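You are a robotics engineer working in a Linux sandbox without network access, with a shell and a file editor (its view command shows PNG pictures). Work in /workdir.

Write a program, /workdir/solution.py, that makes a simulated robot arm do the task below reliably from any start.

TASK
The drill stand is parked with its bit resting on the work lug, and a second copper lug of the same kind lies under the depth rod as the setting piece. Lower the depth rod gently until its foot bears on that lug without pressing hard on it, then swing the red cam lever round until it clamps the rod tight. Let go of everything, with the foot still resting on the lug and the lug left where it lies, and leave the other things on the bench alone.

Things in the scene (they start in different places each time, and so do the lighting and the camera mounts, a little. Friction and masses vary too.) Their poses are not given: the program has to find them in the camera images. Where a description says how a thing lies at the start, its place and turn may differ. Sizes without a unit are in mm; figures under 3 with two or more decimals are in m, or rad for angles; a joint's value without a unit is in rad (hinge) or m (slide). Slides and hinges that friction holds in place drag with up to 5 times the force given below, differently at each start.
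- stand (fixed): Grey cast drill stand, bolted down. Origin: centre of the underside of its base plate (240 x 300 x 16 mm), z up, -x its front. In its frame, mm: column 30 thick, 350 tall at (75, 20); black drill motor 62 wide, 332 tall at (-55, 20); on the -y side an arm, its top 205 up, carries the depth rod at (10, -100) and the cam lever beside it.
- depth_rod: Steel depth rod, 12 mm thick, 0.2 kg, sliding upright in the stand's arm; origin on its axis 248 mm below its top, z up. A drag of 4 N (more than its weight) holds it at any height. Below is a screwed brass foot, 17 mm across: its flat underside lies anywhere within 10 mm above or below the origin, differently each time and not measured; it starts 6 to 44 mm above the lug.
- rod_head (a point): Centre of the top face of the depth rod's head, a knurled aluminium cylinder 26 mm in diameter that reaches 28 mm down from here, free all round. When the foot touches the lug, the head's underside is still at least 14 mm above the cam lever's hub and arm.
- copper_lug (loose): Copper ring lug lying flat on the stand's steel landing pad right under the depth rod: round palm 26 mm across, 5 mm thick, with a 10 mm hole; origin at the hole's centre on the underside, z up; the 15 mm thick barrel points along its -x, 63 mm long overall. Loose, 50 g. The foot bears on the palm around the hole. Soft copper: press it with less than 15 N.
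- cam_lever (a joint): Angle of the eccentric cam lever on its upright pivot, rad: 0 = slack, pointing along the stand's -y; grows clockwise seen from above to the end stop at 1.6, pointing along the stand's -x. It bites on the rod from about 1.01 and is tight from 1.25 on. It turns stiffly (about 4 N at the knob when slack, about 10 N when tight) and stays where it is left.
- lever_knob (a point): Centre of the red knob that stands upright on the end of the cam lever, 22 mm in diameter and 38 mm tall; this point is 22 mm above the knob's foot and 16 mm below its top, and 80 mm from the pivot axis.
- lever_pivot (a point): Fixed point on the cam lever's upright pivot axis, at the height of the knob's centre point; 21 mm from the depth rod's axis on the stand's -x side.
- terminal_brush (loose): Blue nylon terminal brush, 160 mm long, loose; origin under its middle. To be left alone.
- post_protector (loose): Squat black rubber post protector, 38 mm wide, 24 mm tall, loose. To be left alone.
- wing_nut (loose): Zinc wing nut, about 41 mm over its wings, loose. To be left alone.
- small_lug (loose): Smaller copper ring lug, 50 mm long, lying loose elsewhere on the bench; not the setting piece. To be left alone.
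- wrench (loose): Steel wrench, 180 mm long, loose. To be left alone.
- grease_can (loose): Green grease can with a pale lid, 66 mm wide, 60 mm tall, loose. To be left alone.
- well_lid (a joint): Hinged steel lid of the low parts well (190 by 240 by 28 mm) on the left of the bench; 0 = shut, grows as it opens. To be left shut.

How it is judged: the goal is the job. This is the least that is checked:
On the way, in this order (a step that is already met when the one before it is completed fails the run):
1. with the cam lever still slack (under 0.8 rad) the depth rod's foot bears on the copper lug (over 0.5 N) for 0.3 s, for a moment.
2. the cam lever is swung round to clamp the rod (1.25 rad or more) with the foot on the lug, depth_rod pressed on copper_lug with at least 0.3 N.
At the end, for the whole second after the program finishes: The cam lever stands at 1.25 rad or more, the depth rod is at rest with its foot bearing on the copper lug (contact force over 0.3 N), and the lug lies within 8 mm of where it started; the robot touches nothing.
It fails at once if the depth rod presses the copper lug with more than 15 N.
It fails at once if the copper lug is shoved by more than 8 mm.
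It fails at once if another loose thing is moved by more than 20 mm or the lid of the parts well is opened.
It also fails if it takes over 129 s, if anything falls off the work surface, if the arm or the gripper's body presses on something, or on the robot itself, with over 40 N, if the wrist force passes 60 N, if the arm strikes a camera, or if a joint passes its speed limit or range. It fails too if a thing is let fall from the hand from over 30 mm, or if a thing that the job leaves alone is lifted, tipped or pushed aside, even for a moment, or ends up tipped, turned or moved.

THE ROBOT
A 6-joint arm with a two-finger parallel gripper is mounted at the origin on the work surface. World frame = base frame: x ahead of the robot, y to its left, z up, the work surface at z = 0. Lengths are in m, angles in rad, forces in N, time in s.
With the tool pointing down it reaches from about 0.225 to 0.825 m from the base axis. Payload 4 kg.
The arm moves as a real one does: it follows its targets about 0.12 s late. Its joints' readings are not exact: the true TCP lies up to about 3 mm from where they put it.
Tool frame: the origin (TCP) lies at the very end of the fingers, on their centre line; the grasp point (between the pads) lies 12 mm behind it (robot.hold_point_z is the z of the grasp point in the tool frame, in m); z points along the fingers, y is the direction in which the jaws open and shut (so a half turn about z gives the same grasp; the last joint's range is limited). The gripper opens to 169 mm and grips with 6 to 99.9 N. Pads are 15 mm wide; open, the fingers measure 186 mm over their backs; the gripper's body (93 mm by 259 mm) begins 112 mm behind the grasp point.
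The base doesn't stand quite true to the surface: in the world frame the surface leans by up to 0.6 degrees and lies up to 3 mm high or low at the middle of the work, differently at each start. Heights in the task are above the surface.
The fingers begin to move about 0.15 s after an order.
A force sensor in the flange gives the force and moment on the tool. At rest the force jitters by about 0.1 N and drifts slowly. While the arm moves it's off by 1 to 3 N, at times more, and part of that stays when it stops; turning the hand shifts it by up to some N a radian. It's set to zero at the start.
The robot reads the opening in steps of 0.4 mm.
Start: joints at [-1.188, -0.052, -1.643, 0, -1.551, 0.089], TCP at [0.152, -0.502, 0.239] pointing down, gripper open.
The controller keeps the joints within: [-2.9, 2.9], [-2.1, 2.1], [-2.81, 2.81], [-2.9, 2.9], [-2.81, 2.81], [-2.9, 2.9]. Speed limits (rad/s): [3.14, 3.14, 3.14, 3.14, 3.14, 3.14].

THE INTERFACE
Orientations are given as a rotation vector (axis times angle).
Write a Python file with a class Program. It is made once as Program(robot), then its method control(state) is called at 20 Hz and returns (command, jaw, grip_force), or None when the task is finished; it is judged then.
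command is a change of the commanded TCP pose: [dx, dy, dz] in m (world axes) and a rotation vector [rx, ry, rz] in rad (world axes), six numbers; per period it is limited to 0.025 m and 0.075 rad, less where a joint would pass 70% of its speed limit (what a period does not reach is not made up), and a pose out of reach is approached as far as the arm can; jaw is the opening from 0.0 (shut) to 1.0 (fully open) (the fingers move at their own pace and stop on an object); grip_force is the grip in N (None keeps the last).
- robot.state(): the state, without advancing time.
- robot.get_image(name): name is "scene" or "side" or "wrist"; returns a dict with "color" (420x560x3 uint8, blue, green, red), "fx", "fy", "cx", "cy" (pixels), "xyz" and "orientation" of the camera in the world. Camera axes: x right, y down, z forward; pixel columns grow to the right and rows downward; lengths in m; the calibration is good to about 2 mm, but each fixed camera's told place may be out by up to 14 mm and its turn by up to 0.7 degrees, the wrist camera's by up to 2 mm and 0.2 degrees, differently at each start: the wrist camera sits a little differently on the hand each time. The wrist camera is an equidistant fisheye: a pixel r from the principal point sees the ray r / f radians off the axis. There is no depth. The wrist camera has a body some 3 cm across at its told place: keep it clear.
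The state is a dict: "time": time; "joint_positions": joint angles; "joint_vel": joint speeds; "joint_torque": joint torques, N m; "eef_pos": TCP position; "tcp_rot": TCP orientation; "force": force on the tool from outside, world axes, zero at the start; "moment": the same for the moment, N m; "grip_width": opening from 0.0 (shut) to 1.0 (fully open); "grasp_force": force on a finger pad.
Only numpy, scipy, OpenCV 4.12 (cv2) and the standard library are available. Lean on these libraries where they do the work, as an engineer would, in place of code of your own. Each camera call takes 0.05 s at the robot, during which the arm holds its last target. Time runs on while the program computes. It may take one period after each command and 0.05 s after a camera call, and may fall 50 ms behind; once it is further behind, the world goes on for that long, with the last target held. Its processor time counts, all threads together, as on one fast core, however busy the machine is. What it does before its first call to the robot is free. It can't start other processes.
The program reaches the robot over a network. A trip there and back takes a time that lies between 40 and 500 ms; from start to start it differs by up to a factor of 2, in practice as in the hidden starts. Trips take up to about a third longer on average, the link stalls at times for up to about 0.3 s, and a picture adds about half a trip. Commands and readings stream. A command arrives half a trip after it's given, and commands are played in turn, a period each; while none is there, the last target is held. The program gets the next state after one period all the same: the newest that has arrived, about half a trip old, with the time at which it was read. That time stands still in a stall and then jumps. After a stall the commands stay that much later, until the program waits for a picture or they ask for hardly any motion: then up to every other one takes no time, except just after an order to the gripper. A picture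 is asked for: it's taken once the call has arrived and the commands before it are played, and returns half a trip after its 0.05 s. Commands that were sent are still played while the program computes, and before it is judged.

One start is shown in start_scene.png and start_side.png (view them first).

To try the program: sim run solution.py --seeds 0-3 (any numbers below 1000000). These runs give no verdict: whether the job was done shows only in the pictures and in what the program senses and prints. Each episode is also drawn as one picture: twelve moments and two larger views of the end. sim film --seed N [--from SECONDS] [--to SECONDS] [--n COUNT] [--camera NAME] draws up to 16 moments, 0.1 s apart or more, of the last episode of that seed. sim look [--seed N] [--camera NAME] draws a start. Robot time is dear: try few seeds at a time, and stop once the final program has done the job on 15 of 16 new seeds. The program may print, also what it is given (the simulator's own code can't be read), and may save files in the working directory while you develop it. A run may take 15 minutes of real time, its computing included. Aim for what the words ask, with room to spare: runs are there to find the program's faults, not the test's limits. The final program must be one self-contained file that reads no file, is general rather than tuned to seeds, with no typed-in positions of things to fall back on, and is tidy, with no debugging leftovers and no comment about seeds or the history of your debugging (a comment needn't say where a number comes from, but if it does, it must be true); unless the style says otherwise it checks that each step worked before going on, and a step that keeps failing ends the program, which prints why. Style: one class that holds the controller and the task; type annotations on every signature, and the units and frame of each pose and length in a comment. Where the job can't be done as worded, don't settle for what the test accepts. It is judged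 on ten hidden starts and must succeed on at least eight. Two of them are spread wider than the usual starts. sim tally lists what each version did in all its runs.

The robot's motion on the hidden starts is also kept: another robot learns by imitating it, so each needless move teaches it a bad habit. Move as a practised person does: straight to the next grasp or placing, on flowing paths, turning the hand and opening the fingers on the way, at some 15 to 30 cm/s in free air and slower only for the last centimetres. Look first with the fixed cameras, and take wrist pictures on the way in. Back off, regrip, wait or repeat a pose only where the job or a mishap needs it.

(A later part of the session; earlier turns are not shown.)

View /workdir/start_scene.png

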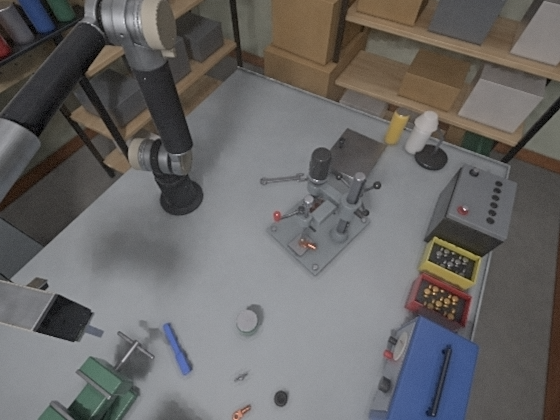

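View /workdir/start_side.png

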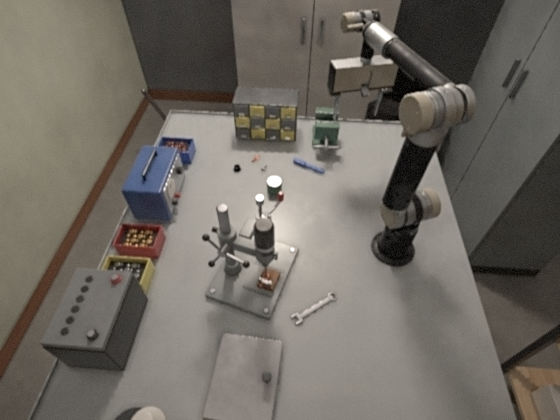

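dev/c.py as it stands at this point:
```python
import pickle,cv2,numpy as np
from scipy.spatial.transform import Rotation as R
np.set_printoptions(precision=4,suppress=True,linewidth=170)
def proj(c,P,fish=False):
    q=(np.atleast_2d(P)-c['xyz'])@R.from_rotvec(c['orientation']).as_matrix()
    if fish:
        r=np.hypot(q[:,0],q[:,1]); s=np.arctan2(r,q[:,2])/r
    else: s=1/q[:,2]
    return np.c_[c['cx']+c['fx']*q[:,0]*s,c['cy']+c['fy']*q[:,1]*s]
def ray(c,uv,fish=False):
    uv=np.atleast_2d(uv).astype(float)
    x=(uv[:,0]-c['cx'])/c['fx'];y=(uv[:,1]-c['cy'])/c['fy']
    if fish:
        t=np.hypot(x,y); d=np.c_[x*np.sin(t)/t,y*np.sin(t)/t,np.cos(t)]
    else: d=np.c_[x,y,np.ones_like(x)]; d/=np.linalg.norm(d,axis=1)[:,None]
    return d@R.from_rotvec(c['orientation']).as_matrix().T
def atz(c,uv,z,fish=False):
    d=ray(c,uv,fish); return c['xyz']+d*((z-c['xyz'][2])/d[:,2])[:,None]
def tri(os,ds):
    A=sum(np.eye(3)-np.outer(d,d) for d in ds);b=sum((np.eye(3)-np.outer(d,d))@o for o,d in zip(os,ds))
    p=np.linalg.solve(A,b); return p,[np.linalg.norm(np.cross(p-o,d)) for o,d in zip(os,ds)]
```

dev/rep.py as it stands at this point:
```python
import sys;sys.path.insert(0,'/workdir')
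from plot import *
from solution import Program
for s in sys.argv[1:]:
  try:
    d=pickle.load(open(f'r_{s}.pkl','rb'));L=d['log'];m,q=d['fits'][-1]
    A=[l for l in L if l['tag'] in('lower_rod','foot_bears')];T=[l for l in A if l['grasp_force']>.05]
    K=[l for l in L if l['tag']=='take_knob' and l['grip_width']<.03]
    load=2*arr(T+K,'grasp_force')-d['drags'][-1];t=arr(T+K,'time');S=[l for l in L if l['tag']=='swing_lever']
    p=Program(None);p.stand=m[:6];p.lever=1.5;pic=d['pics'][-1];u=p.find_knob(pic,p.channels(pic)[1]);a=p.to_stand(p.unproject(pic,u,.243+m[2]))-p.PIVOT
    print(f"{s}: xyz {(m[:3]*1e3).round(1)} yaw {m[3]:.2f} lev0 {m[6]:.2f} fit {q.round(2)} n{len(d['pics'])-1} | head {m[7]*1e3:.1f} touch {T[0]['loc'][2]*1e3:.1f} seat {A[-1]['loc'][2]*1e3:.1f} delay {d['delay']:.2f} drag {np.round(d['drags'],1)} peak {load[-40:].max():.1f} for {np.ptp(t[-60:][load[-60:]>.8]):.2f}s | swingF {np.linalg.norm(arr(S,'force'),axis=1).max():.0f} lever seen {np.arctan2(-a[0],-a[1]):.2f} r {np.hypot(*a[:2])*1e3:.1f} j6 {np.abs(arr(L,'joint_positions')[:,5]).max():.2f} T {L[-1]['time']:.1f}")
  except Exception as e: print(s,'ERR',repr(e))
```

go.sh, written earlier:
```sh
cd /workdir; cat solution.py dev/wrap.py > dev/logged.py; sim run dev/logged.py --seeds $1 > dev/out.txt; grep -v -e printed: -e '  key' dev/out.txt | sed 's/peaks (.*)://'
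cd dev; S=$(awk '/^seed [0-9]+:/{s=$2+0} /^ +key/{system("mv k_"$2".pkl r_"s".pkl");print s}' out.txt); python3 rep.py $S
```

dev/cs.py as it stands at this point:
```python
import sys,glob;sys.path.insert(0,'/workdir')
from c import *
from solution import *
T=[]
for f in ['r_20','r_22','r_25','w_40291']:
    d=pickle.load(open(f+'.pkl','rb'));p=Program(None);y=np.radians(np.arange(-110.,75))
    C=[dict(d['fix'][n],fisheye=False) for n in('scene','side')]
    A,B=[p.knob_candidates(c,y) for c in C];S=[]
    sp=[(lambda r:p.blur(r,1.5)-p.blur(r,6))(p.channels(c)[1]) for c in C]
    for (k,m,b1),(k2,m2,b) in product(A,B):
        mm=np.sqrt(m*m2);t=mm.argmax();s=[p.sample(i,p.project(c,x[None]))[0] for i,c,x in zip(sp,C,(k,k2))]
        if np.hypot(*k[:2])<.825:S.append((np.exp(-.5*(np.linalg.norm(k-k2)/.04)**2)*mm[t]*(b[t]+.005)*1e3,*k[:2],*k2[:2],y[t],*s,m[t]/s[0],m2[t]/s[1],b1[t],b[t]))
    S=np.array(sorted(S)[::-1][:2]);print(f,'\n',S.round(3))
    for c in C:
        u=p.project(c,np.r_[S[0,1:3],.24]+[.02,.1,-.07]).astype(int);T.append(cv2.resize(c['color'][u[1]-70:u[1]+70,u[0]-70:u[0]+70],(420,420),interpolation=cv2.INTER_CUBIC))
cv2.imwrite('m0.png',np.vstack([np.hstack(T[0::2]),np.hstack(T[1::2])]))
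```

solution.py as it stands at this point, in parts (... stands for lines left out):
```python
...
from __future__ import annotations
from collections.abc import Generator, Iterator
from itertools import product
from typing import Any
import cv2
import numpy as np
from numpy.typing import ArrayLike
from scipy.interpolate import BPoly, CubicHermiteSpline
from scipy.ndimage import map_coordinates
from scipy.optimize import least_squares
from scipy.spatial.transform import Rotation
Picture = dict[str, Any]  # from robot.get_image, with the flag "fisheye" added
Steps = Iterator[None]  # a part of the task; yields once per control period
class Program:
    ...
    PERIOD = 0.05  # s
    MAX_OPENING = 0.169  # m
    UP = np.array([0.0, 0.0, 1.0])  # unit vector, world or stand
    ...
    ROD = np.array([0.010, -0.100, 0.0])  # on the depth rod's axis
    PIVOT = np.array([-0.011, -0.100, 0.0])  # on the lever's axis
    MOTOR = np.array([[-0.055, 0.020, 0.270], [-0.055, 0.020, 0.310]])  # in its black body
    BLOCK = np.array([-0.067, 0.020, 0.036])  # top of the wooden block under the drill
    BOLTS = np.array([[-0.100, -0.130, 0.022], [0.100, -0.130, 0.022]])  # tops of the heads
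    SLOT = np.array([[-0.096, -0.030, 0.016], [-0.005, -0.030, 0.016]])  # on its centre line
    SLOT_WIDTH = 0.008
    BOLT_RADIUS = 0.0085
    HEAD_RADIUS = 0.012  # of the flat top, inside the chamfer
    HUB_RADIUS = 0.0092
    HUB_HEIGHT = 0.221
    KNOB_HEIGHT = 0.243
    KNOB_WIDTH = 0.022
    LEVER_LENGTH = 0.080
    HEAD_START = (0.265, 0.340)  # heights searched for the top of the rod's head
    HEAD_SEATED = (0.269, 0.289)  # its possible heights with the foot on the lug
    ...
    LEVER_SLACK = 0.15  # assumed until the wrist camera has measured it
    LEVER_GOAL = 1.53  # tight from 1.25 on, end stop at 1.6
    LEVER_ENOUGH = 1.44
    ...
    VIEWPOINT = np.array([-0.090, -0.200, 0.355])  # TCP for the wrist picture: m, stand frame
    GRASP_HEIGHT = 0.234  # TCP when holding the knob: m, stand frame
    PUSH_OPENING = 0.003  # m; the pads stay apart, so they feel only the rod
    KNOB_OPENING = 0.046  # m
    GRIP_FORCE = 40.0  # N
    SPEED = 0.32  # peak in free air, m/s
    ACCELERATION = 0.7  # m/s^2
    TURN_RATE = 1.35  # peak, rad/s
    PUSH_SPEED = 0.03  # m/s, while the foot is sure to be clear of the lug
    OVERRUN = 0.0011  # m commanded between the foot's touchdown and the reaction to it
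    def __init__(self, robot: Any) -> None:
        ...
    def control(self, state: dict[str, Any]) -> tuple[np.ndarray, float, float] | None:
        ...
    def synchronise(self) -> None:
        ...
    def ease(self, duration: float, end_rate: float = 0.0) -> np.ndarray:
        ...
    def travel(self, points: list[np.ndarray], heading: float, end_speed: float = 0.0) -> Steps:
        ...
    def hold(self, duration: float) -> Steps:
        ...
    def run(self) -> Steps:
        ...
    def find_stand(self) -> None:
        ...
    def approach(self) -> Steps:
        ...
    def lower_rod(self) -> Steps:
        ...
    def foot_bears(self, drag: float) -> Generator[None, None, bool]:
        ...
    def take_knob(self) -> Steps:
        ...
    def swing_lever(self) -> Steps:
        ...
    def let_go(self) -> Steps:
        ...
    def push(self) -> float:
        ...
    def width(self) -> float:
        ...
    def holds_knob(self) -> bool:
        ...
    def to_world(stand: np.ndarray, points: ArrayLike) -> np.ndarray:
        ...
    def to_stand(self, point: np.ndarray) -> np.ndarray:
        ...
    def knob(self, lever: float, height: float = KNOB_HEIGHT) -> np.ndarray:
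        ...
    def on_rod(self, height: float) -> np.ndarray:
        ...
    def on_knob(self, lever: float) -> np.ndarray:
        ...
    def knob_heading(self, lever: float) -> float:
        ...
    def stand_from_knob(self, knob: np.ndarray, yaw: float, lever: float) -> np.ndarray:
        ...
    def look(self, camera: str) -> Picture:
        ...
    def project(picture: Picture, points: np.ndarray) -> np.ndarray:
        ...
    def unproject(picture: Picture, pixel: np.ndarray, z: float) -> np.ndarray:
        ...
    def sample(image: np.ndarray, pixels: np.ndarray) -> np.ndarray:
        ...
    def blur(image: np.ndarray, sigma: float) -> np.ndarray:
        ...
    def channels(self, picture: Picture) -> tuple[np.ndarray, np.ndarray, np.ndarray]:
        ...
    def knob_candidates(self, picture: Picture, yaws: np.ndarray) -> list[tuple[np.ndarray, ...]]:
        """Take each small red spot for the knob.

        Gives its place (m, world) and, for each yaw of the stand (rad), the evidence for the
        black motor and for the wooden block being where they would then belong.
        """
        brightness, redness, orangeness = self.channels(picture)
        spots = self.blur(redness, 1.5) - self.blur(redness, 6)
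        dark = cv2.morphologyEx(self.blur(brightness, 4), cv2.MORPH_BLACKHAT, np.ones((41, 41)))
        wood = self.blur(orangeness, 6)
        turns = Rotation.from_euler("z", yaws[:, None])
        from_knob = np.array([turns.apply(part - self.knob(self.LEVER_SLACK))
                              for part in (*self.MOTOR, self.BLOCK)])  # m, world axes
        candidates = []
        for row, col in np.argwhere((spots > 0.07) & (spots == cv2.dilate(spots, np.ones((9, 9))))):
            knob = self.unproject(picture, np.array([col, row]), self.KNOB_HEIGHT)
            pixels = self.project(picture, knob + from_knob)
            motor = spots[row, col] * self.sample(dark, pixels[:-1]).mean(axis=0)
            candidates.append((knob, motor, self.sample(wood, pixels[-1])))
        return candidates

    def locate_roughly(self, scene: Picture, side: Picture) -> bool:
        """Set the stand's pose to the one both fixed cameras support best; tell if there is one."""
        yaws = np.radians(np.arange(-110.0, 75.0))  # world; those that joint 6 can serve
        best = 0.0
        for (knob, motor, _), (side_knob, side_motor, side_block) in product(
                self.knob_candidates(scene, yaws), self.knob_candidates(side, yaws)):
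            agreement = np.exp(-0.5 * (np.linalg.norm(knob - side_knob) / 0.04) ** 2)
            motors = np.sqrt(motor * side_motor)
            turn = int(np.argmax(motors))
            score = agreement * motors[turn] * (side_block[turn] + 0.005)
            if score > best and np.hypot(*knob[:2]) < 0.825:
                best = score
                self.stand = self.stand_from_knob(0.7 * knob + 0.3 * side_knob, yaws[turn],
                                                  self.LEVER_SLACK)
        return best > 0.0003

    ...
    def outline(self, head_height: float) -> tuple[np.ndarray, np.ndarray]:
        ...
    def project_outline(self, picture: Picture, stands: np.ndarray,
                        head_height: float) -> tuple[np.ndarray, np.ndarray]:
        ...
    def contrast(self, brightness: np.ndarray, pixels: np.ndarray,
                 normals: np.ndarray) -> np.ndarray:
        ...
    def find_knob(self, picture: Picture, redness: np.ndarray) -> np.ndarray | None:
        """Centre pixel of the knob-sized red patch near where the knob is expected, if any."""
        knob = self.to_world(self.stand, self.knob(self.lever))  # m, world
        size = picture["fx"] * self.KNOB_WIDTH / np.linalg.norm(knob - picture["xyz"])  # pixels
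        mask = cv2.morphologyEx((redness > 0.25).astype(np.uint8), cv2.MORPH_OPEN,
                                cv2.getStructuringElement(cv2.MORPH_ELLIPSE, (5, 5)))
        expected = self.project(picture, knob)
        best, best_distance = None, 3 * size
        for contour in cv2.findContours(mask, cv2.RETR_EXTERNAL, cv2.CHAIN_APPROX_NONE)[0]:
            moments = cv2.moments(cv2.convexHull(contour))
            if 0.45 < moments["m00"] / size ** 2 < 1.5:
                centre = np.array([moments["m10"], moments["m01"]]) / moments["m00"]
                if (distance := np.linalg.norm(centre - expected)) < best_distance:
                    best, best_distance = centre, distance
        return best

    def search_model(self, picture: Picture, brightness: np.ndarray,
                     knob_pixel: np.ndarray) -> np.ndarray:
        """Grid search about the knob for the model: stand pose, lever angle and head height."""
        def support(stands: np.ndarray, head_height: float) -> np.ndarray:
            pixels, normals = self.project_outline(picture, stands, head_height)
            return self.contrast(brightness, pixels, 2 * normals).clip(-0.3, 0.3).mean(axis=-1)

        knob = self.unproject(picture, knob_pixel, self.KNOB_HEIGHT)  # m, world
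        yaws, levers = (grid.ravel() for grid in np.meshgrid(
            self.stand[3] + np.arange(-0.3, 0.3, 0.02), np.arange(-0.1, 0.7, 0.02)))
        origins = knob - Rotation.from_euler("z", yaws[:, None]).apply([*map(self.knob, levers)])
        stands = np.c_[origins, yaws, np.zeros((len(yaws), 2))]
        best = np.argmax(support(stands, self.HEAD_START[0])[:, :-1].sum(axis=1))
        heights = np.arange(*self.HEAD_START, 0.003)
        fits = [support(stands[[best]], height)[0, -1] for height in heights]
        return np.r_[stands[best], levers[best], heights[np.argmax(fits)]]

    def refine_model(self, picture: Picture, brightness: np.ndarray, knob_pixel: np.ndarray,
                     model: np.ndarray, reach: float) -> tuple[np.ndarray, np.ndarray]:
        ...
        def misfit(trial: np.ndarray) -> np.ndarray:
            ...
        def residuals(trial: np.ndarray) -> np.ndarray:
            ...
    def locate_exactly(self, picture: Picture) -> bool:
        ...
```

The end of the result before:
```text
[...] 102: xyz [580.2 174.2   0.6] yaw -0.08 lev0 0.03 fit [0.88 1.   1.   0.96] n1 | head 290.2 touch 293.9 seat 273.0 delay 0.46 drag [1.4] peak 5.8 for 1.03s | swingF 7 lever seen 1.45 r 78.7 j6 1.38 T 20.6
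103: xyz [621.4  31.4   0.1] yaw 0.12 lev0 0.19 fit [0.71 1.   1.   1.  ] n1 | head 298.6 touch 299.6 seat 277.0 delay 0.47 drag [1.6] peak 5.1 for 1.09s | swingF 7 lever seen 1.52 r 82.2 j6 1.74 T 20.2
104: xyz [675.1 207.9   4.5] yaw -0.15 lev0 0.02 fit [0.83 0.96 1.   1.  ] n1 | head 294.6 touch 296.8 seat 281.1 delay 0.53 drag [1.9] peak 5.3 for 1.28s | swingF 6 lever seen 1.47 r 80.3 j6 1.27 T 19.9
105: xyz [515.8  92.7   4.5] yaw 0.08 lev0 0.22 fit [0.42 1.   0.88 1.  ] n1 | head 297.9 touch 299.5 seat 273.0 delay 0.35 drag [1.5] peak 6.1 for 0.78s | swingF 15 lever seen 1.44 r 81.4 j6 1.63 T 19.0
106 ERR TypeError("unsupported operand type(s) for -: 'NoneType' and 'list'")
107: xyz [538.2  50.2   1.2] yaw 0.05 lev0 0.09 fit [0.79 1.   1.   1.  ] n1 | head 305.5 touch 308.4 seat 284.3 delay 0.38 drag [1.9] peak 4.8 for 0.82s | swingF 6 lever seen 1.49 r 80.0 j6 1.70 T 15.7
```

```bash
cd /workdir/dev; cat > kn.py <<'E'
import sys,glob;sys.path.insert(0,'/workdir')
from c import *
from solution import *
T=[]
for f in sorted(glob.glob('r_*.pkl')):
    d=pickle.load(open(f,'rb'));p=Program(None);m=d['fits'][-1][0];p.stand=m[:6];o=[]
    for pic,a in((d['pics'][0],m[6]),(d['pics'][-1],1.5)):
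        k=p.to_world(p.stand,p.knob(a));u=p.project(pic,k).astype(int);size=pic['fx']*.022/np.linalg.norm(k-pic['xyz'])
        sl=np.s_[u[1]-30:u[1]+30,u[0]-30:u[0]+30];r=p.channels(pic)[1][sl]
        o+=[np.percentile(r[22:38,22:38],[10,50]).round(2),np.round([(r>t).sum()/size**2 for t in(.15,.2,.25)],2)]
        if f=='r_106.pkl':T+=[cv2.resize(x,(420,420)) for x in(pic['color'][60:330,150:420],cv2.cvtColor((r*400).clip(0,255).astype(np.uint8),8))]
    print(f,*o)
cv2.imwrite('m0.png',np.hstack(T))
E
python3 kn.py
```

View /workdir/dev/m0.png

```text
r_100.pkl [0.37 0.45] [0.86 0.78 0.71] [0.33 0.42] [0.82 0.74 0.67]
r_101.pkl [0.43 0.5 ] [0.84 0.76 0.71] [0.47 0.52] [0.87 0.8  0.73]
r_102.pkl [0.39 0.45] [0.83 0.75 0.7 ] [0.41 0.51] [0.87 0.8  0.75]
r_103.pkl [0.39 0.43] [0.86 0.78 0.7 ] [0.35 0.44] [0.85 0.76 0.69]
r_104.pkl [0.34 0.42] [0.81 0.73 0.65] [0.35 0.44] [0.83 0.75 0.68]
r_105.pkl [0.44 0.54] [0.88 0.81 0.76] [0.2  0.51] [0.94 0.88 0.82]
r_106.pkl [0.39 0.44] [0.87 0.79 0.71] [0.2  0.24] [0.7  0.53 0.28]
r_107.pkl [0.44 0.48] [0.85 0.79 0.72] [0.46 0.49] [0.86 0.79 0.72]
r_2.pkl [0.43 0.51] [0.92 0.84 0.77] [0.07 0.48] [0.86 0.79 0.72]
r_20.pkl [0.39 0.47] [0.83 0.76 0.69] [0.43 0.47] [0.86 0.78 0.7 ]
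r_21.pkl [0.44 0.51] [0.9  0.83 0.76] [0.44 0.5 ] [0.98 0.9  0.83]
r_22.pkl [0.44 0.52] [0.93 0.85 0.79] [0.47 0.53] [0.97 0.9  0.83]
r_23.pkl [0.42 0.49] [0.85 0.78 0.72] [0.48 0.54] [0.96 0.89 0.83]
r_24.pkl [0.44 0.53] [0.93 0.85 0.79] [0.45 0.5 ] [0.88 0.81 0.74]
r_25.pkl [0.44 0.52] [0.88 0.8  0.73] [0.5  0.55] [0.96 0.89 0.83]
r_3.pkl [0.46 0.52] [0.91 0.82 0.75] [0.47 0.51] [1.01 0.93 0.85]
r_4.pkl [0.41 0.46] [0.91 0.82 0.75] [0.43 0.46] [0.9  0.8  0.72]
```

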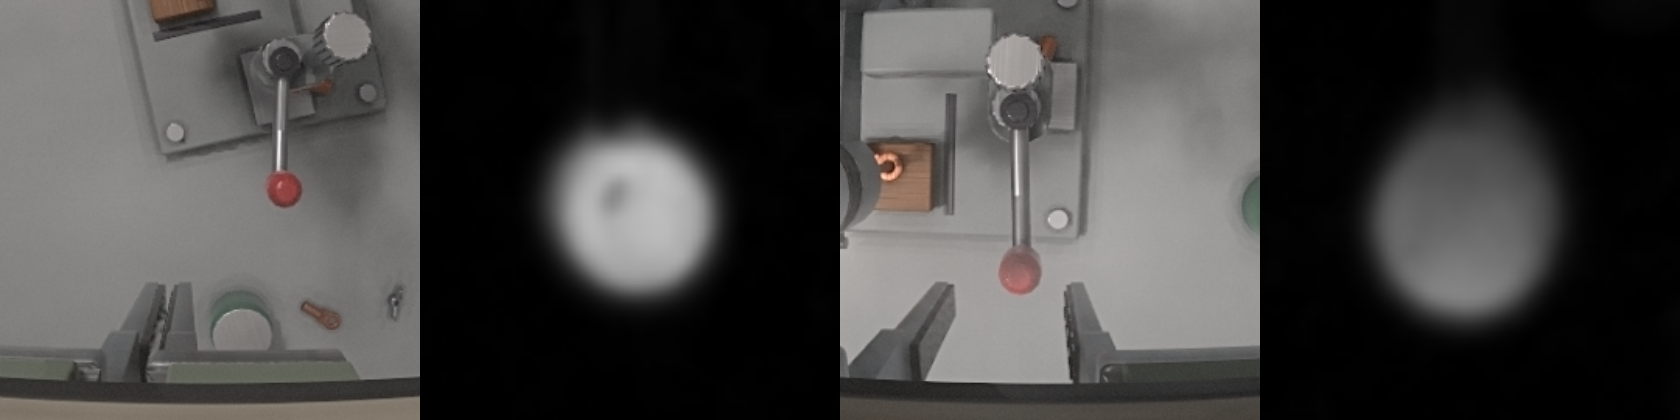

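```bash
cd /workdir; python3 - <<'E'
s=open('solution.py').read()
i=s.index("        mask = cv2.morphologyEx((redness > 0.25)");j=s.index("    def search_model")
s=s[:i]+'''        expected = self.project(picture, knob)
        best, best_distance = None, 3 * size
        for level in (0.25, 0.13, 0.07):  # haze or glare can wash the red out
            mask = cv2.morphologyEx((redness > level).astype(np.uint8), cv2.MORPH_OPEN,
                                    cv2.getStructuringElement(cv2.MORPH_ELLIPSE, (5, 5)))
            for contour in cv2.findContours(mask, cv2.RETR_EXTERNAL, cv2.CHAIN_APPROX_NONE)[0]:
                moments = cv2.moments(cv2.convexHull(contour))
                if 0.55 < moments["m00"] / size ** 2 < 1.5:
                    centre = np.array([moments["m10"], moments["m01"]]) / moments["m00"]
                    distance = np.linalg.norm(centre - expected)
                    if distance < best_distance - 0.3 * size:  # not the same patch over again
                        best, best_distance = centre, distance
        return best

'''+s[j:]
s=s.replace("spots > 0.07","spots > 0.05")
open('solution.py','w').write(s)
E
cd dev; cat > hz.py <<'E'
import sys,glob;sys.path.insert(0,'/workdir')
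from c import *
from solution import *
def haze(c,P,a,s):
    u=Program.project(c,P);y,x=np.mgrid[:420,:560];w=(a*np.exp(-((x-u[0])**2+(y-u[1])**2)/2/s**2))[...,None]
    return dict(c,color=(c['color']*(1-w)+w*135).astype(np.uint8))
for f in sorted(glob.glob('r_*.pkl')):
    d=pickle.load(open(f,'rb'));C=[dict(d['fix'][n],fisheye=False) for n in('scene','side')]+[d['pics'][0]]
    def go(C):
        p=Program(None);return p,p.locate_roughly(*C[:2]) and p.locate_exactly(C[2])
    p0,ok=go(C);K=p0.on_knob(p0.lever);o=[]
    for i,P in((0,K),(1,K),(2,K),(2,p0.on_rod(.25))):
        D=list(C);D[i]=haze(C[i],P,.5,40);p,k=go(D)
        o.append(f"{k} {np.linalg.norm((p.on_knob(p.lever)-K)[:2])*1e3:.1f} {(p.stand[2]-p0.stand[2])*1e3:.1f}")
    print(f,ok,np.abs(p0.stand-d['fits'][-1][0][:6]).max().round(4),' | '.join(o))
E
python3 hz.py; python3 rep.py 106
```

```text
r_100.pkl True 0.0 True 0.0 0.0 | True 0.0 0.0 | True 0.1 0.1 | True 0.1 0.2
r_101.pkl True 0.0 True 0.0 0.0 | True 0.0 0.0 | True 0.1 0.6 | True 0.0 0.2
r_102.pkl True 0.0 True 0.0 0.0 | False 113.6 -0.6 | True 0.2 0.9 | True 0.1 0.4
r_103.pkl True 0.0 True 0.0 0.0 | True 0.0 0.0 | True 0.1 -0.6 | True 0.1 -0.0
r_104.pkl True 0.0 True 0.0 -0.1 | True 0.0 0.0 | True 0.2 0.9 | True 0.1 0.3
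r_105.pkl True 0.0 True 0.0 0.0 | True 0.0 0.0 | True 0.4 -0.2 | True 0.0 0.0
r_106.pkl True 0.0 True 0.0 -0.0 | True 0.0 0.0 | True 0.2 -0.4 | True 0.3 0.1
r_107.pkl True 0.0 True 0.0 0.0 | True 0.0 0.0 | True 0.2 0.2 | True 0.1 0.2
r_2.pkl True 0.0022 True 0.0 0.0 | True 0.0 0.0 | True 0.0 -0.2 | True 0.1 -0.0
r_20.pkl True 0.0 True 0.0 0.0 | True 0.0 -0.0 | True 0.1 0.4 | True 0.1 0.0
r_21.pkl True 0.0 True 0.0 -0.0 | True 0.0 0.0 | True 0.2 -0.3 | True 0.1 0.2
r_22.pkl True 0.0 True 0.0 0.0 | True 0.0 0.0 | True 0.2 0.1 | True 0.1 0.5
r_23.pkl True 0.0 True 0.0 0.0 | True 0.0 0.0 | True 0.2 0.2 | True 0.1 0.5
r_24.pkl True 0.0 True 0.0 -0.1 | True 0.0 -0.1 | True 0.1 -0.1 | True 0.1 -0.0
r_25.pkl True 0.0 True 0.0 0.0 | True 0.0 0.0 | True 0.2 -0.0 | True 0.1 -0.1
r_3.pkl True 0.0016 True 0.0 0.0 | True 0.0 0.0 | True 0.1 -0.2 | True 0.1 0.4
r_4.pkl True 0.0008 True 0.0 0.0 | True 0.0 0.0 | True 0.2 0.6 | True 0.0 0.4
106: xyz [618.8  15.3   2. ] yaw -0.16 lev0 0.24 fit [0.71 1.   0.92 0.96] n1 | head 306.6 touch 306.3 seat 270.0 delay 0.49 drag [1.6] peak 5.2 for 1.19s | swingF 9 lever seen 1.51 r 80.6 j6 1.43 T 24.0
```

```bash
cd /workdir/dev; sed -i "s/\['r_20','r_22','r_25','w_40291'\]/['r_102','r_104','r_105','r_106']/" cs.py; python3 cs.py
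```

View /workdir/dev/m0.png

```text
r_102 
 [[ 3.539  0.546 -0.005  0.555 -0.027 -0.07   0.283  0.092  0.599  0.406  0.025  0.048]
 [ 0.314  0.61  -0.035  0.555 -0.027  0.087  0.094  0.092  0.222  0.292  0.001  0.031]]
r_104 
 [[18.943  0.64   0.031  0.625  0.037 -0.14   0.287  0.229  1.04   1.267  0.053  0.065]
 [ 1.168  0.69  -0.009  0.625  0.037  0.     0.095  0.229  0.747  0.944  0.01   0.064]]
r_105 
 [[10.979  0.493 -0.083  0.494 -0.096  0.052  0.269  0.247  0.837  0.701  0.044  0.053]
 [ 0.321  0.566 -0.089  0.494 -0.096  0.175  0.086  0.247  0.186  0.423  0.004  0.035]]
r_106 
 [[ 8.872  0.558 -0.158  0.565 -0.161 -0.227  0.288  0.23   0.823  0.472  0.045  0.051]
 [ 0.521  0.629 -0.167  0.565 -0.161 -0.07   0.091  0.23   0.25   0.339  0.008  0.039]]
```

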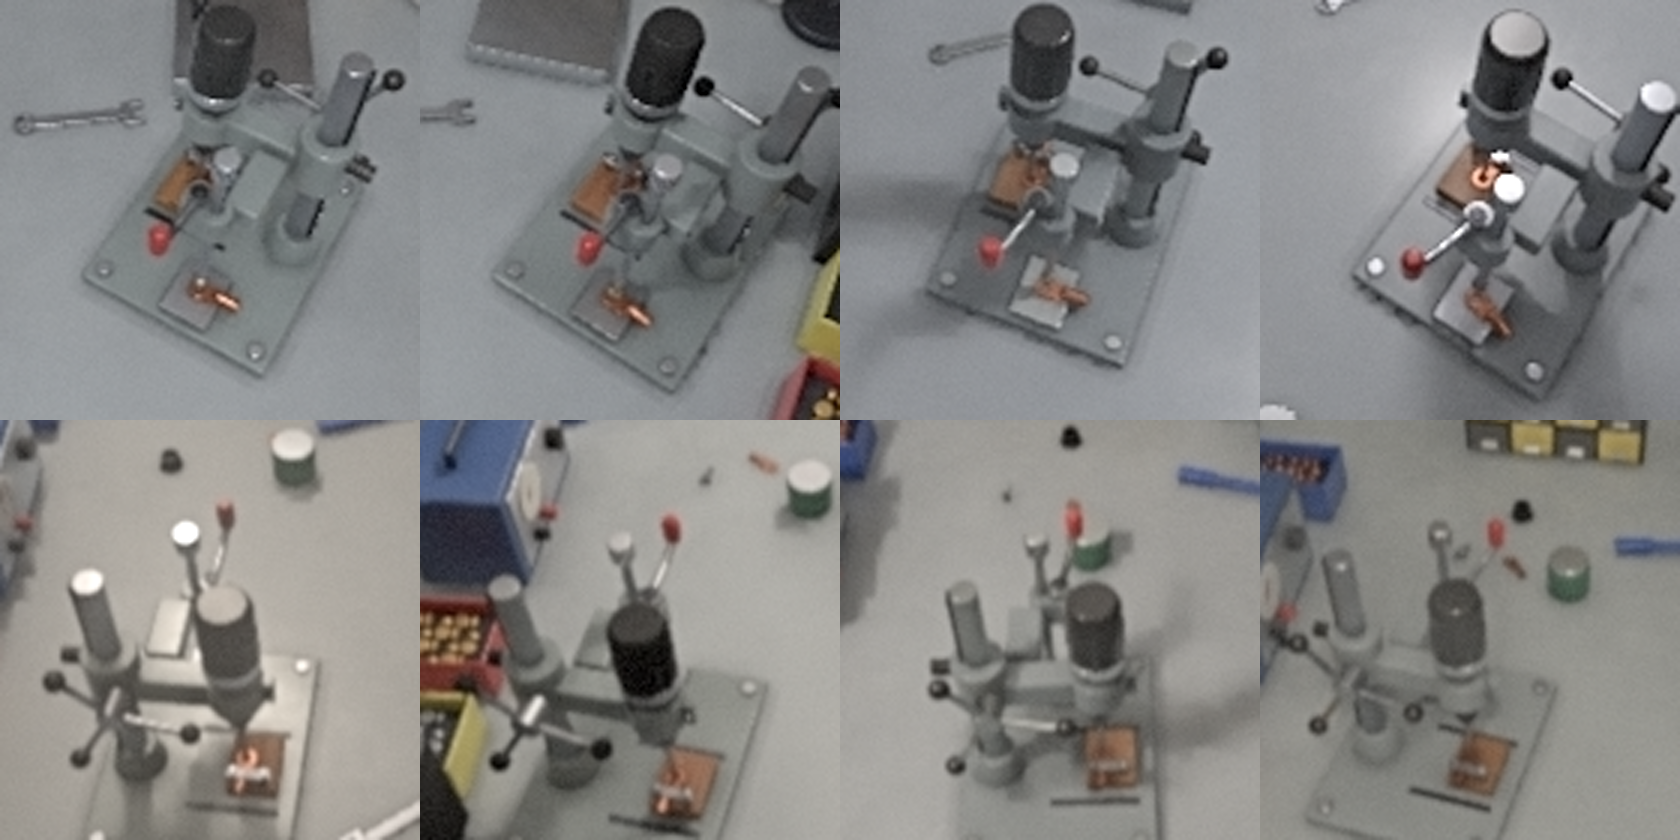

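```bash
cd /workdir; sed -i 's/spots > 0.05/spots > 0.03/; s/return best > 0.0003/return best > 0.0001/' solution.py; cd dev; python3 hz.py > t; grep -c . t; if grep False t; then echo FAIL; else cd ..; md5sum solution.py; bash dev/go.sh 200-207 | grep -v drawn; fi
```

```text
17
33748aa5e16d419edb28a7f6cd6f4740  solution.py
seed 200: ran (22.33 s, 0.07 s of it while the program computed)
   {'wrist_N': 8.1, 'joint_speed': 0.38}
    Done: foot on the lug, lever past 1.45 rad.
seed 201: ran (17.44 s, 0.08 s of it while the program computed)
   {'wrist_N': 7.5, 'joint_speed': 0.4}
    Done: foot on the lug, lever past 1.45 rad.
seed 202: ran (18.48 s, 0.08 s of it while the program computed)
   {'wrist_N': 7.15, 'joint_speed': 0.39}
    Done: foot on the lug, lever past 1.46 rad.
seed 203: ran (18.16 s, 0.07 s of it while the program computed)
   {'wrist_N': 6.36, 'joint_speed': 0.38}
    Done: foot on the lug, lever past 1.45 rad.
seed 204: ran (16.95 s, 0.09 s of it while the program computed)
   {'wrist_N': 6.54, 'joint_speed': 0.39}
    Done: foot on the lug, lever past 1.46 rad.
seed 205: ran (18.2 s, 0.07 s of it while the program computed)
   {'wrist_N': 7.14, 'joint_speed': 0.39}
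    Done: foot on the lug, lever past 1.45 rad.
seed 206: ran (19.52 s, 0.07 s of it while the program computed)
   {'wrist_N': 7.43, 'joint_speed': 0.38}
    Done: foot on the lug, lever past 1.45 rad.
seed 207: ran (17.82 s, 0.07 s of it while the program computed)
   {'wrist_N': 6.99, 'joint_speed': 0.39}
    Done: foot on the lug, lever past 1.46 rad.
8 run
200: xyz [570.4  14.8   3.6] yaw -0.01 lev0 0.35 fit [0.71 1.   1.   1.  ] n1 | head 307.8 touch 310.2 seat 278.8 delay 0.48 drag [2.1] peak 5.6 for 1.10s | swingF 9 lever seen 1.51 r 78.9 j6 1.55 T 19.6
201: xyz [572.8  93.8   1.4] yaw -0.12 lev0 0.20 fit [0.96 1.   1.   1.  ] n1 | head 289.8 touch 293.6 seat 285.8 delay 0.49 drag [1.6] peak 5.7 for 1.11s | swingF 7 lever seen 1.50 r 79.8 j6 1.34 T 14.7
202: xyz [586.2  79.5  -2. ] yaw -0.07 lev0 0.12 fit [0.75 1.   1.   1.  ] n1 | head 308.7 touch 309.5 seat 287.9 delay 0.47 drag [2.1] peak 5.0 for 1.03s | swingF 8 lever seen 1.55 r 81.0 j6 1.48 T 15.7
203: xyz [549.2  14.8   2.5] yaw 0.10 lev0 0.07 fit [0.58 1.   1.   1.  ] n1 | head 296.9 touch 300.0 seat 287.6 delay 0.45 drag [1.1] peak 5.2 for 1.04s | swingF 8 lever seen 1.52 r 81.4 j6 1.81 T 15.5
204: xyz [649.9  99.4   2.5] yaw -0.13 lev0 0.16 fit [0.62 1.   1.   1.  ] n1 | head 293.7 touch 295.9 seat 284.9 delay 0.37 drag [2.] peak 4.3 for 0.79s | swingF 5 lever seen 1.52 r 79.2 j6 1.38 T 14.6
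205: xyz [643.9  79.    3. ] yaw -0.29 lev0 0.34 fit [0.88 1.   1.   0.96] n1 | head 304.5 touch 304.4 seat 287.2 delay 0.45 drag [1.1] peak 5.7 for 1.00s | swingF 6 lever seen 1.51 r 77.8 j6 1.14 T 15.4
206: xyz [613.2 101.    0.9] yaw 0.01 lev0 0.31 fit [0.79 1.   1.   1.  ] n1 | head 297.9 touch 300.2 seat 285.3 delay 0.50 drag [1.9] peak 5.2 for 1.09s | swingF 8 lever seen 1.50 r 79.7 j6 1.43 T 16.7
207: xyz [595.6  -5.7   3.8] yaw -0.02 lev0 0.19 fit [0.62 1.   1.   1.  ] n1 | head 297.8 touch 299.3 seat 287.6 delay 0.45 drag [2.] peak 4.5 for 1.01s | swingF 5 lever seen 1.52 r 77.3 j6 1.70 T 15.2
```

```bash
cd /workdir; cat solution.py > dev/peek.py; cat >> dev/peek.py <<'E'
_P=Program
class Program(_P):
    tilt=0.0; last=0.0
    def control(s,st):
        c=super().control(st)
        if c is not None:
            c[0][3:]+=Rotation.from_euler('z',s.stand[3]).apply([s.tilt-s.last,0,0]); s.last=s.tilt
        return c
    def run(s):
        yield from super().run()
        s.opening=.1
        yield from s.travel([s.to_world(s.stand,[-.1,-.26,.33]),s.to_world(s.stand,[-.03,-.27,.27])],s.stand[3]-np.pi/2)
        for _ in s.travel([s.to_world(s.stand,[-.02,-.23,.13])],s.heading):
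            s.tilt=min(s.tilt+.045,1.0); yield
        yield from s.hold(.4)
        p=s.look('wrist');u=s.project(p,s.on_rod(.031)).astype(int)
        cv2.imwrite('/workdir/dev/m0.png',cv2.resize(p['color'][u[1]-50:u[1]+50,u[0]-70:u[0]+70][::-1,::-1],None,fx=7,fy=7,interpolation=cv2.INTER_CUBIC))
E
sim run dev/peek.py --seeds 202
```

View /workdir/dev/m0.png

```text
seed 202: ran (21.24 s, 0.08 s of it while the program computed)
  peaks (forces smoothed over 0.04 s; joint_speed as a share of its limit): {'wrist_N': 7.15, 'joint_speed': 0.39}
  printed:
    Done: foot on the lug, lever past 1.46 rad.
seed 202 drawn, picture: /workdir/pics/film_47_202.png
1 run
```

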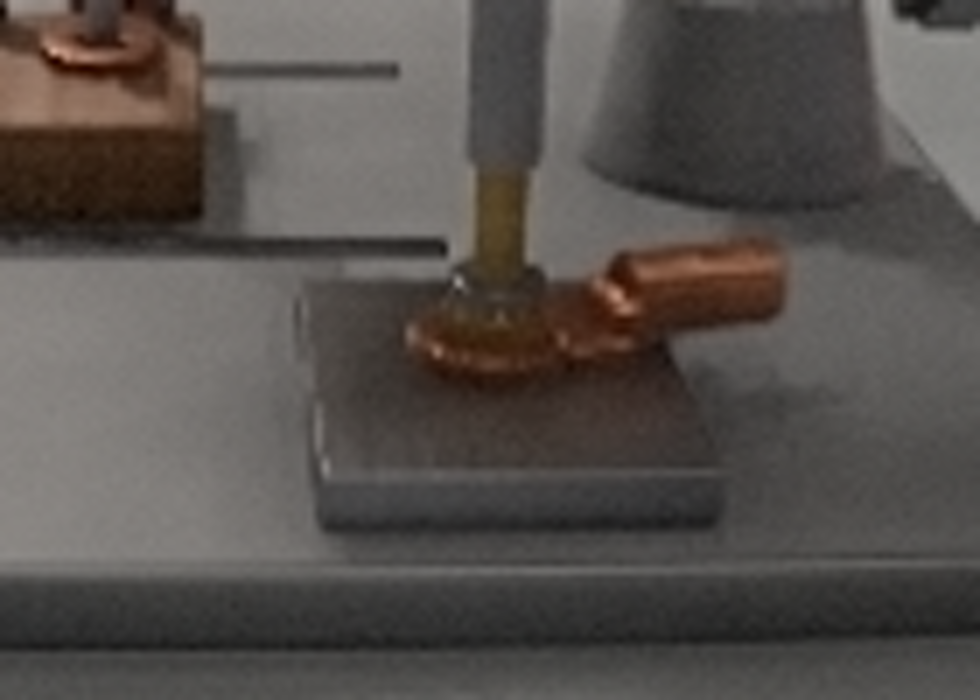

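```bash
cd /workdir; md5sum solution.py; bash dev/go.sh 208-215 | grep -v drawn; cd dev; python3 - <<'E'
import sys;sys.path.insert(0,'/workdir')
from c import *
from solution import *
T=[];F=[]
for s in range(200,216):
    d=pickle.load(open(f'r_{s}.pkl','rb'));p=Program(None);p.stand=d['fits'][-1][0][:6];c=d['fix']['scene'];u=p.project(c,p.on_rod(.03)).astype(int)
    T.append(np.hstack([cv2.resize(i['color'][u[1]-22:u[1]+22,u[0]-22:u[0]+22],(210,210),interpolation=cv2.INTER_CUBIC) for i in(c,d['end'])]))
    a,b=[cv2.cvtColor(i['color'],6) for i in(c,d['end'])];F.append(cv2.resize(np.dstack([a,a,b])[100:,100:500],(420,300)))
cv2.imwrite('m0.png',np.vstack([np.hstack(X[i:i+4]) for X in(T,F) for i in range(0,16,4)]))
E
```

View /workdir/dev/m0.png

```text
33748aa5e16d419edb28a7f6cd6f4740  solution.py
seed 208: ran (23.41 s, 0.09 s of it while the program computed)
   {'wrist_N': 7.19, 'joint_speed': 0.38}
    Done: foot on the lug, lever past 1.44 rad.
seed 209: ran (21.05 s, 0.08 s of it while the program computed)
   {'wrist_N': 9.3, 'joint_speed': 0.4}
    Done: foot on the lug, lever past 1.45 rad.
seed 210: ran (20.05 s, 0.07 s of it while the program computed)
   {'wrist_N': 9.95, 'joint_speed': 0.4}
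    Done: foot on the lug, lever past 1.44 rad.
seed 211: ran (21.02 s, 0.08 s of it while the program computed)
   {'wrist_N': 12.26, 'joint_speed': 0.35}
    Done: foot on the lug, lever past 1.45 rad.
seed 212: ran (20.32 s, 0.07 s of it while the program computed)
   {'wrist_N': 7.16, 'joint_speed': 0.39}
    Done: foot on the lug, lever past 1.50 rad.
seed 213: ran (21.52 s, 0.07 s of it while the program computed)
   {'wrist_N': 7.5, 'joint_speed': 0.39}
    Done: foot on the lug, lever past 1.46 rad.
seed 214: ran (23.25 s, 0.09 s of it while the program computed)
   {'wrist_N': 7.2, 'joint_speed': 0.35}
    Done: foot on the lug, lever past 1.45 rad.
seed 215: ran (21.2 s, 0.07 s of it while the program computed)
   {'wrist_N': 7.38, 'joint_speed': 0.38}
    Done: foot on the lug, lever past 1.45 rad.
8 run
208: xyz [630.  156.7   5.8] yaw 0.17 lev0 0.23 fit [0.5  1.   1.   0.96] n1 | head 303.1 touch 304.4 seat 268.2 delay 0.37 drag [1.3] peak 5.3 for 0.81s | swingF 6 lever seen 1.45 r 80.6 j6 1.51 T 21.1
209: xyz [587.5  13.4   2. ] yaw -0.52 lev0 0.32 fit [0.62 1.   1.   0.96] n1 | head 310.3 touch 310.0 seat 275.6 delay 0.39 drag [1.6] peak 4.9 for 0.80s | swingF 11 lever seen 1.51 r 80.0 j6 0.98 T 18.6
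210: xyz [643.7  87.8   0.2] yaw -0.25 lev0 0.11 fit [1. 1. 1. 1.] n1 | head 297.2 touch 298.2 seat 281.3 delay 0.45 drag [2.1] peak 4.4 for 0.99s | swingF 12 lever seen 1.46 r 81.5 j6 1.27 T 17.4
211: xyz [594.8   5.7   0.7] yaw 0.43 lev0 0.27 fit [0.67 1.   0.92 0.96] n1 | head 306.7 touch 310.0 seat 280.7 delay 0.42 drag [1.9] peak 4.3 for 0.88s | swingF 11 lever seen 1.51 r 80.6 j6 2.05 T 18.5
212: xyz [660.2  -7.6   4.4] yaw -0.21 lev0 0.32 fit [0.58 1.   1.   1.  ] n1 | head 307.8 touch 309.1 seat 285.3 delay 0.52 drag [1.8] peak 5.1 for 1.17s | swingF 7 lever seen 1.53 r 81.3 j6 1.34 T 17.3
213: xyz [663.6 139.    3.7] yaw -0.25 lev0 0.38 fit [0.71 1.   1.   1.  ] n1 | head 305.8 touch 307.7 seat 269.8 delay 0.35 drag [2.] peak 5.1 for 0.80s | swingF 12 lever seen 1.51 r 80.4 j6 1.07 T 19.3
214: xyz [545.2 -45.3   4.8] yaw 0.45 lev0 0.31 fit [0.88 1.   1.   1.  ] n1 | head 297.9 touch 300.5 seat 279.7 delay 0.50 drag [1.7] peak 5.3 for 1.27s | swingF 14 lever seen 1.50 r 80.4 j6 2.15 T 20.2
215: xyz [509.  -70.5  -0.6] yaw -0.07 lev0 0.11 fit [0.62 1.   1.   1.  ] n1 | head 297.3 touch 297.7 seat 276.4 delay 0.40 drag [1.6] peak 5.8 for 1.02s | swingF 11 lever seen 1.49 r 79.5 j6 1.79 T 18.7
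```

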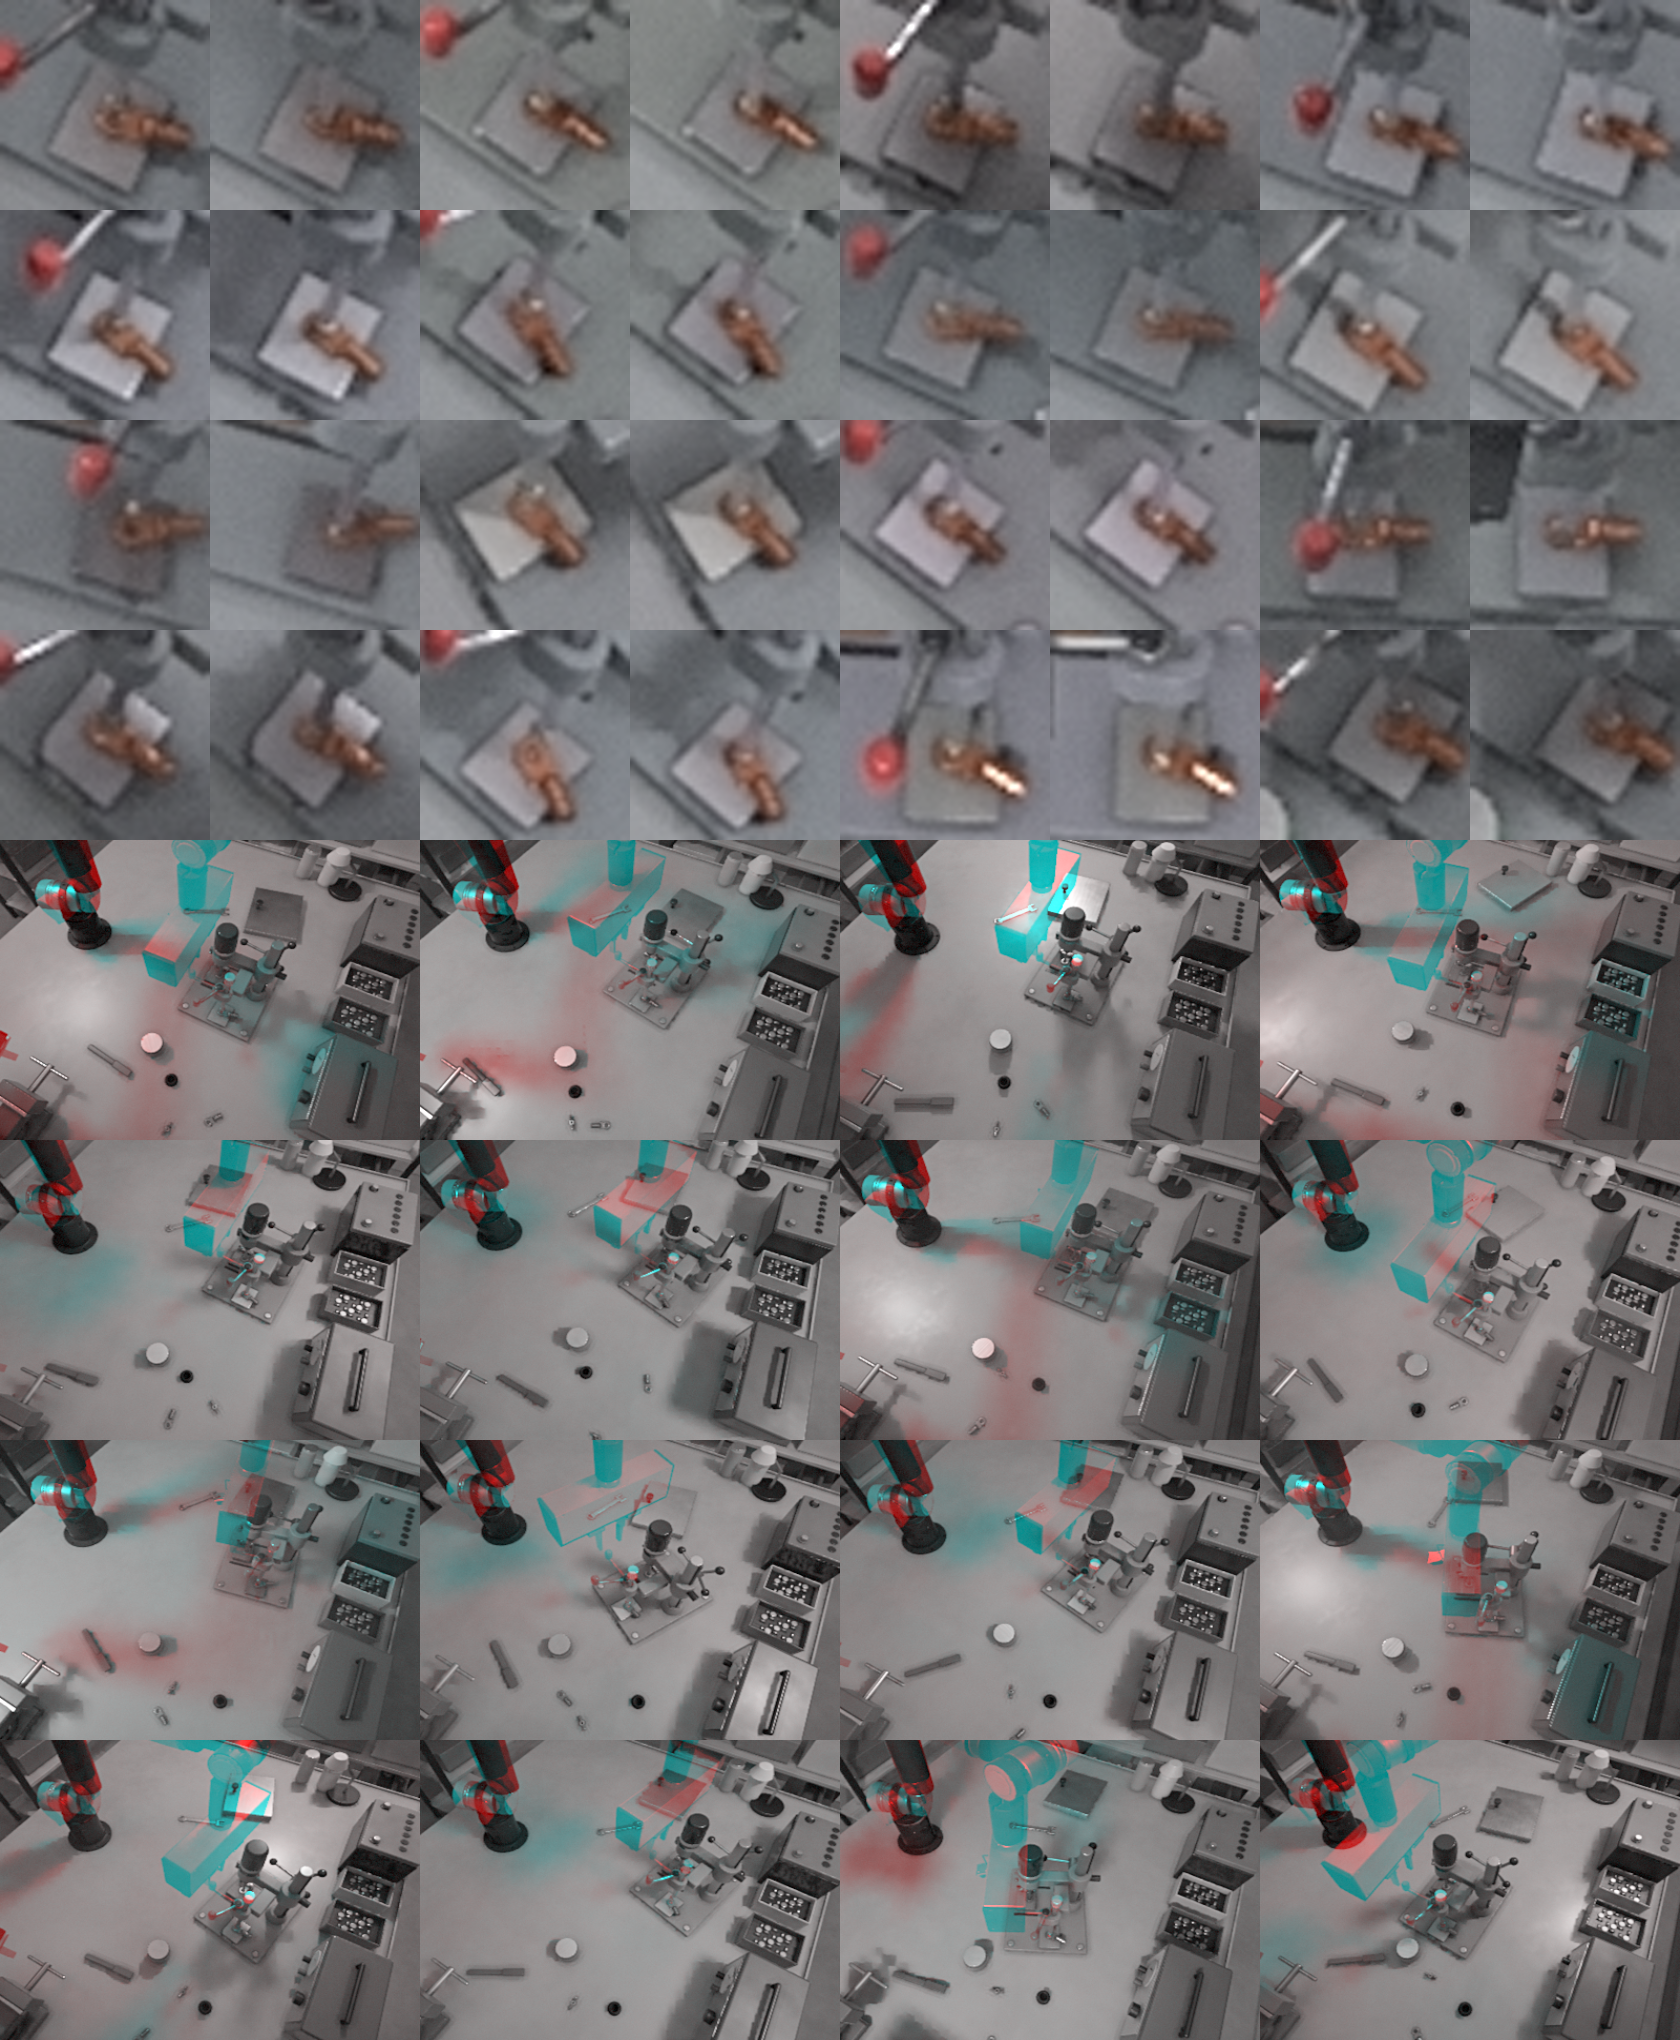

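```bash
cd /workdir; md5sum solution.py; sim run solution.py --seeds 216; grep -n -i -E "seed|debug|pickle|open\(|imwrite|print\(" solution.py; wc -l solution.py; rm -rf __pycache__; sim tally | tail -25
```

```text
33748aa5e16d419edb28a7f6cd6f4740  solution.py
seed 216: ran (22.34 s, 0.05 s of it while the program computed)
  peaks (forces smoothed over 0.04 s; joint_speed as a share of its limit): {'wrist_N': 7.53, 'joint_speed': 0.39}
  printed:
    Done: foot on the lug, lever past 1.45 rad.
seed 216 drawn, picture: /workdir/pics/film_56_216.png
1 run
145:            print(f"Done: foot on the lug, lever past {self.lever:.2f} rad.")
147:            print(f"Stopped: {error}.")
502 solution.py
version 1, dev/p0.py: 8 runs, on seeds 0-7; peak wrist force 0 N, highest fall 0 mm, largest shift of a thing to be left alone 0 mm
version 2, dev/p1.py: 2 runs, on seeds 0-1; peak wrist force 4 N, highest fall 0 mm, largest shift of a thing to be left alone 0 mm
version 3, dev/e_push.py: 1 runs, on seeds 1; peak wrist force 8 N, highest fall 0 mm, largest shift of a thing to be left alone 0 mm
version 4, dev/e_grip.py: 1 runs, on seeds 1; peak wrist force 10 N, highest fall 0 mm, largest shift of a thing to be left alone 0 mm
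version 5, dev/p2.py: 8 runs, on seeds 2-9; peak wrist force 4 N, highest fall 0 mm, largest shift of a thing to be left alone 0 mm
version 6, dev/logged.py: 3 runs, on seeds 2-4; peak wrist force 13 N, highest fall 0 mm, largest shift of a thing to be left alone 0 mm
version 7, dev/retouch.py: 1 runs, on seeds 2; peak wrist force 7 N, highest fall 0 mm, largest shift of a thing to be left alone 0 mm
version 8, dev/logged.py: 6 runs, on seeds 20-25; peak wrist force 16 N, highest fall 0 mm, largest shift of a thing to be left alone 0 mm
version 9, dev/logged.py: 8 runs, on seeds 100-107; peak wrist force 10 N, highest fall 0 mm, largest shift of a thing to be left alone 0 mm
version 10, dev/logged.py: 16 runs, on seeds 200-215; peak wrist force 12 N, highest fall 0 mm, largest shift of a thing to be left alone 0 mm
version 11, dev/peek.py: 1 runs, on seeds 202; peak wrist force 7 N, highest fall 0 mm, largest shift of a thing to be left alone 0 mm
version 12, solution.py as it stands: 1 runs, on seeds 216; peak wrist force 8 N, highest fall 0 mm, largest shift of a thing to be left alone 0 mm
```

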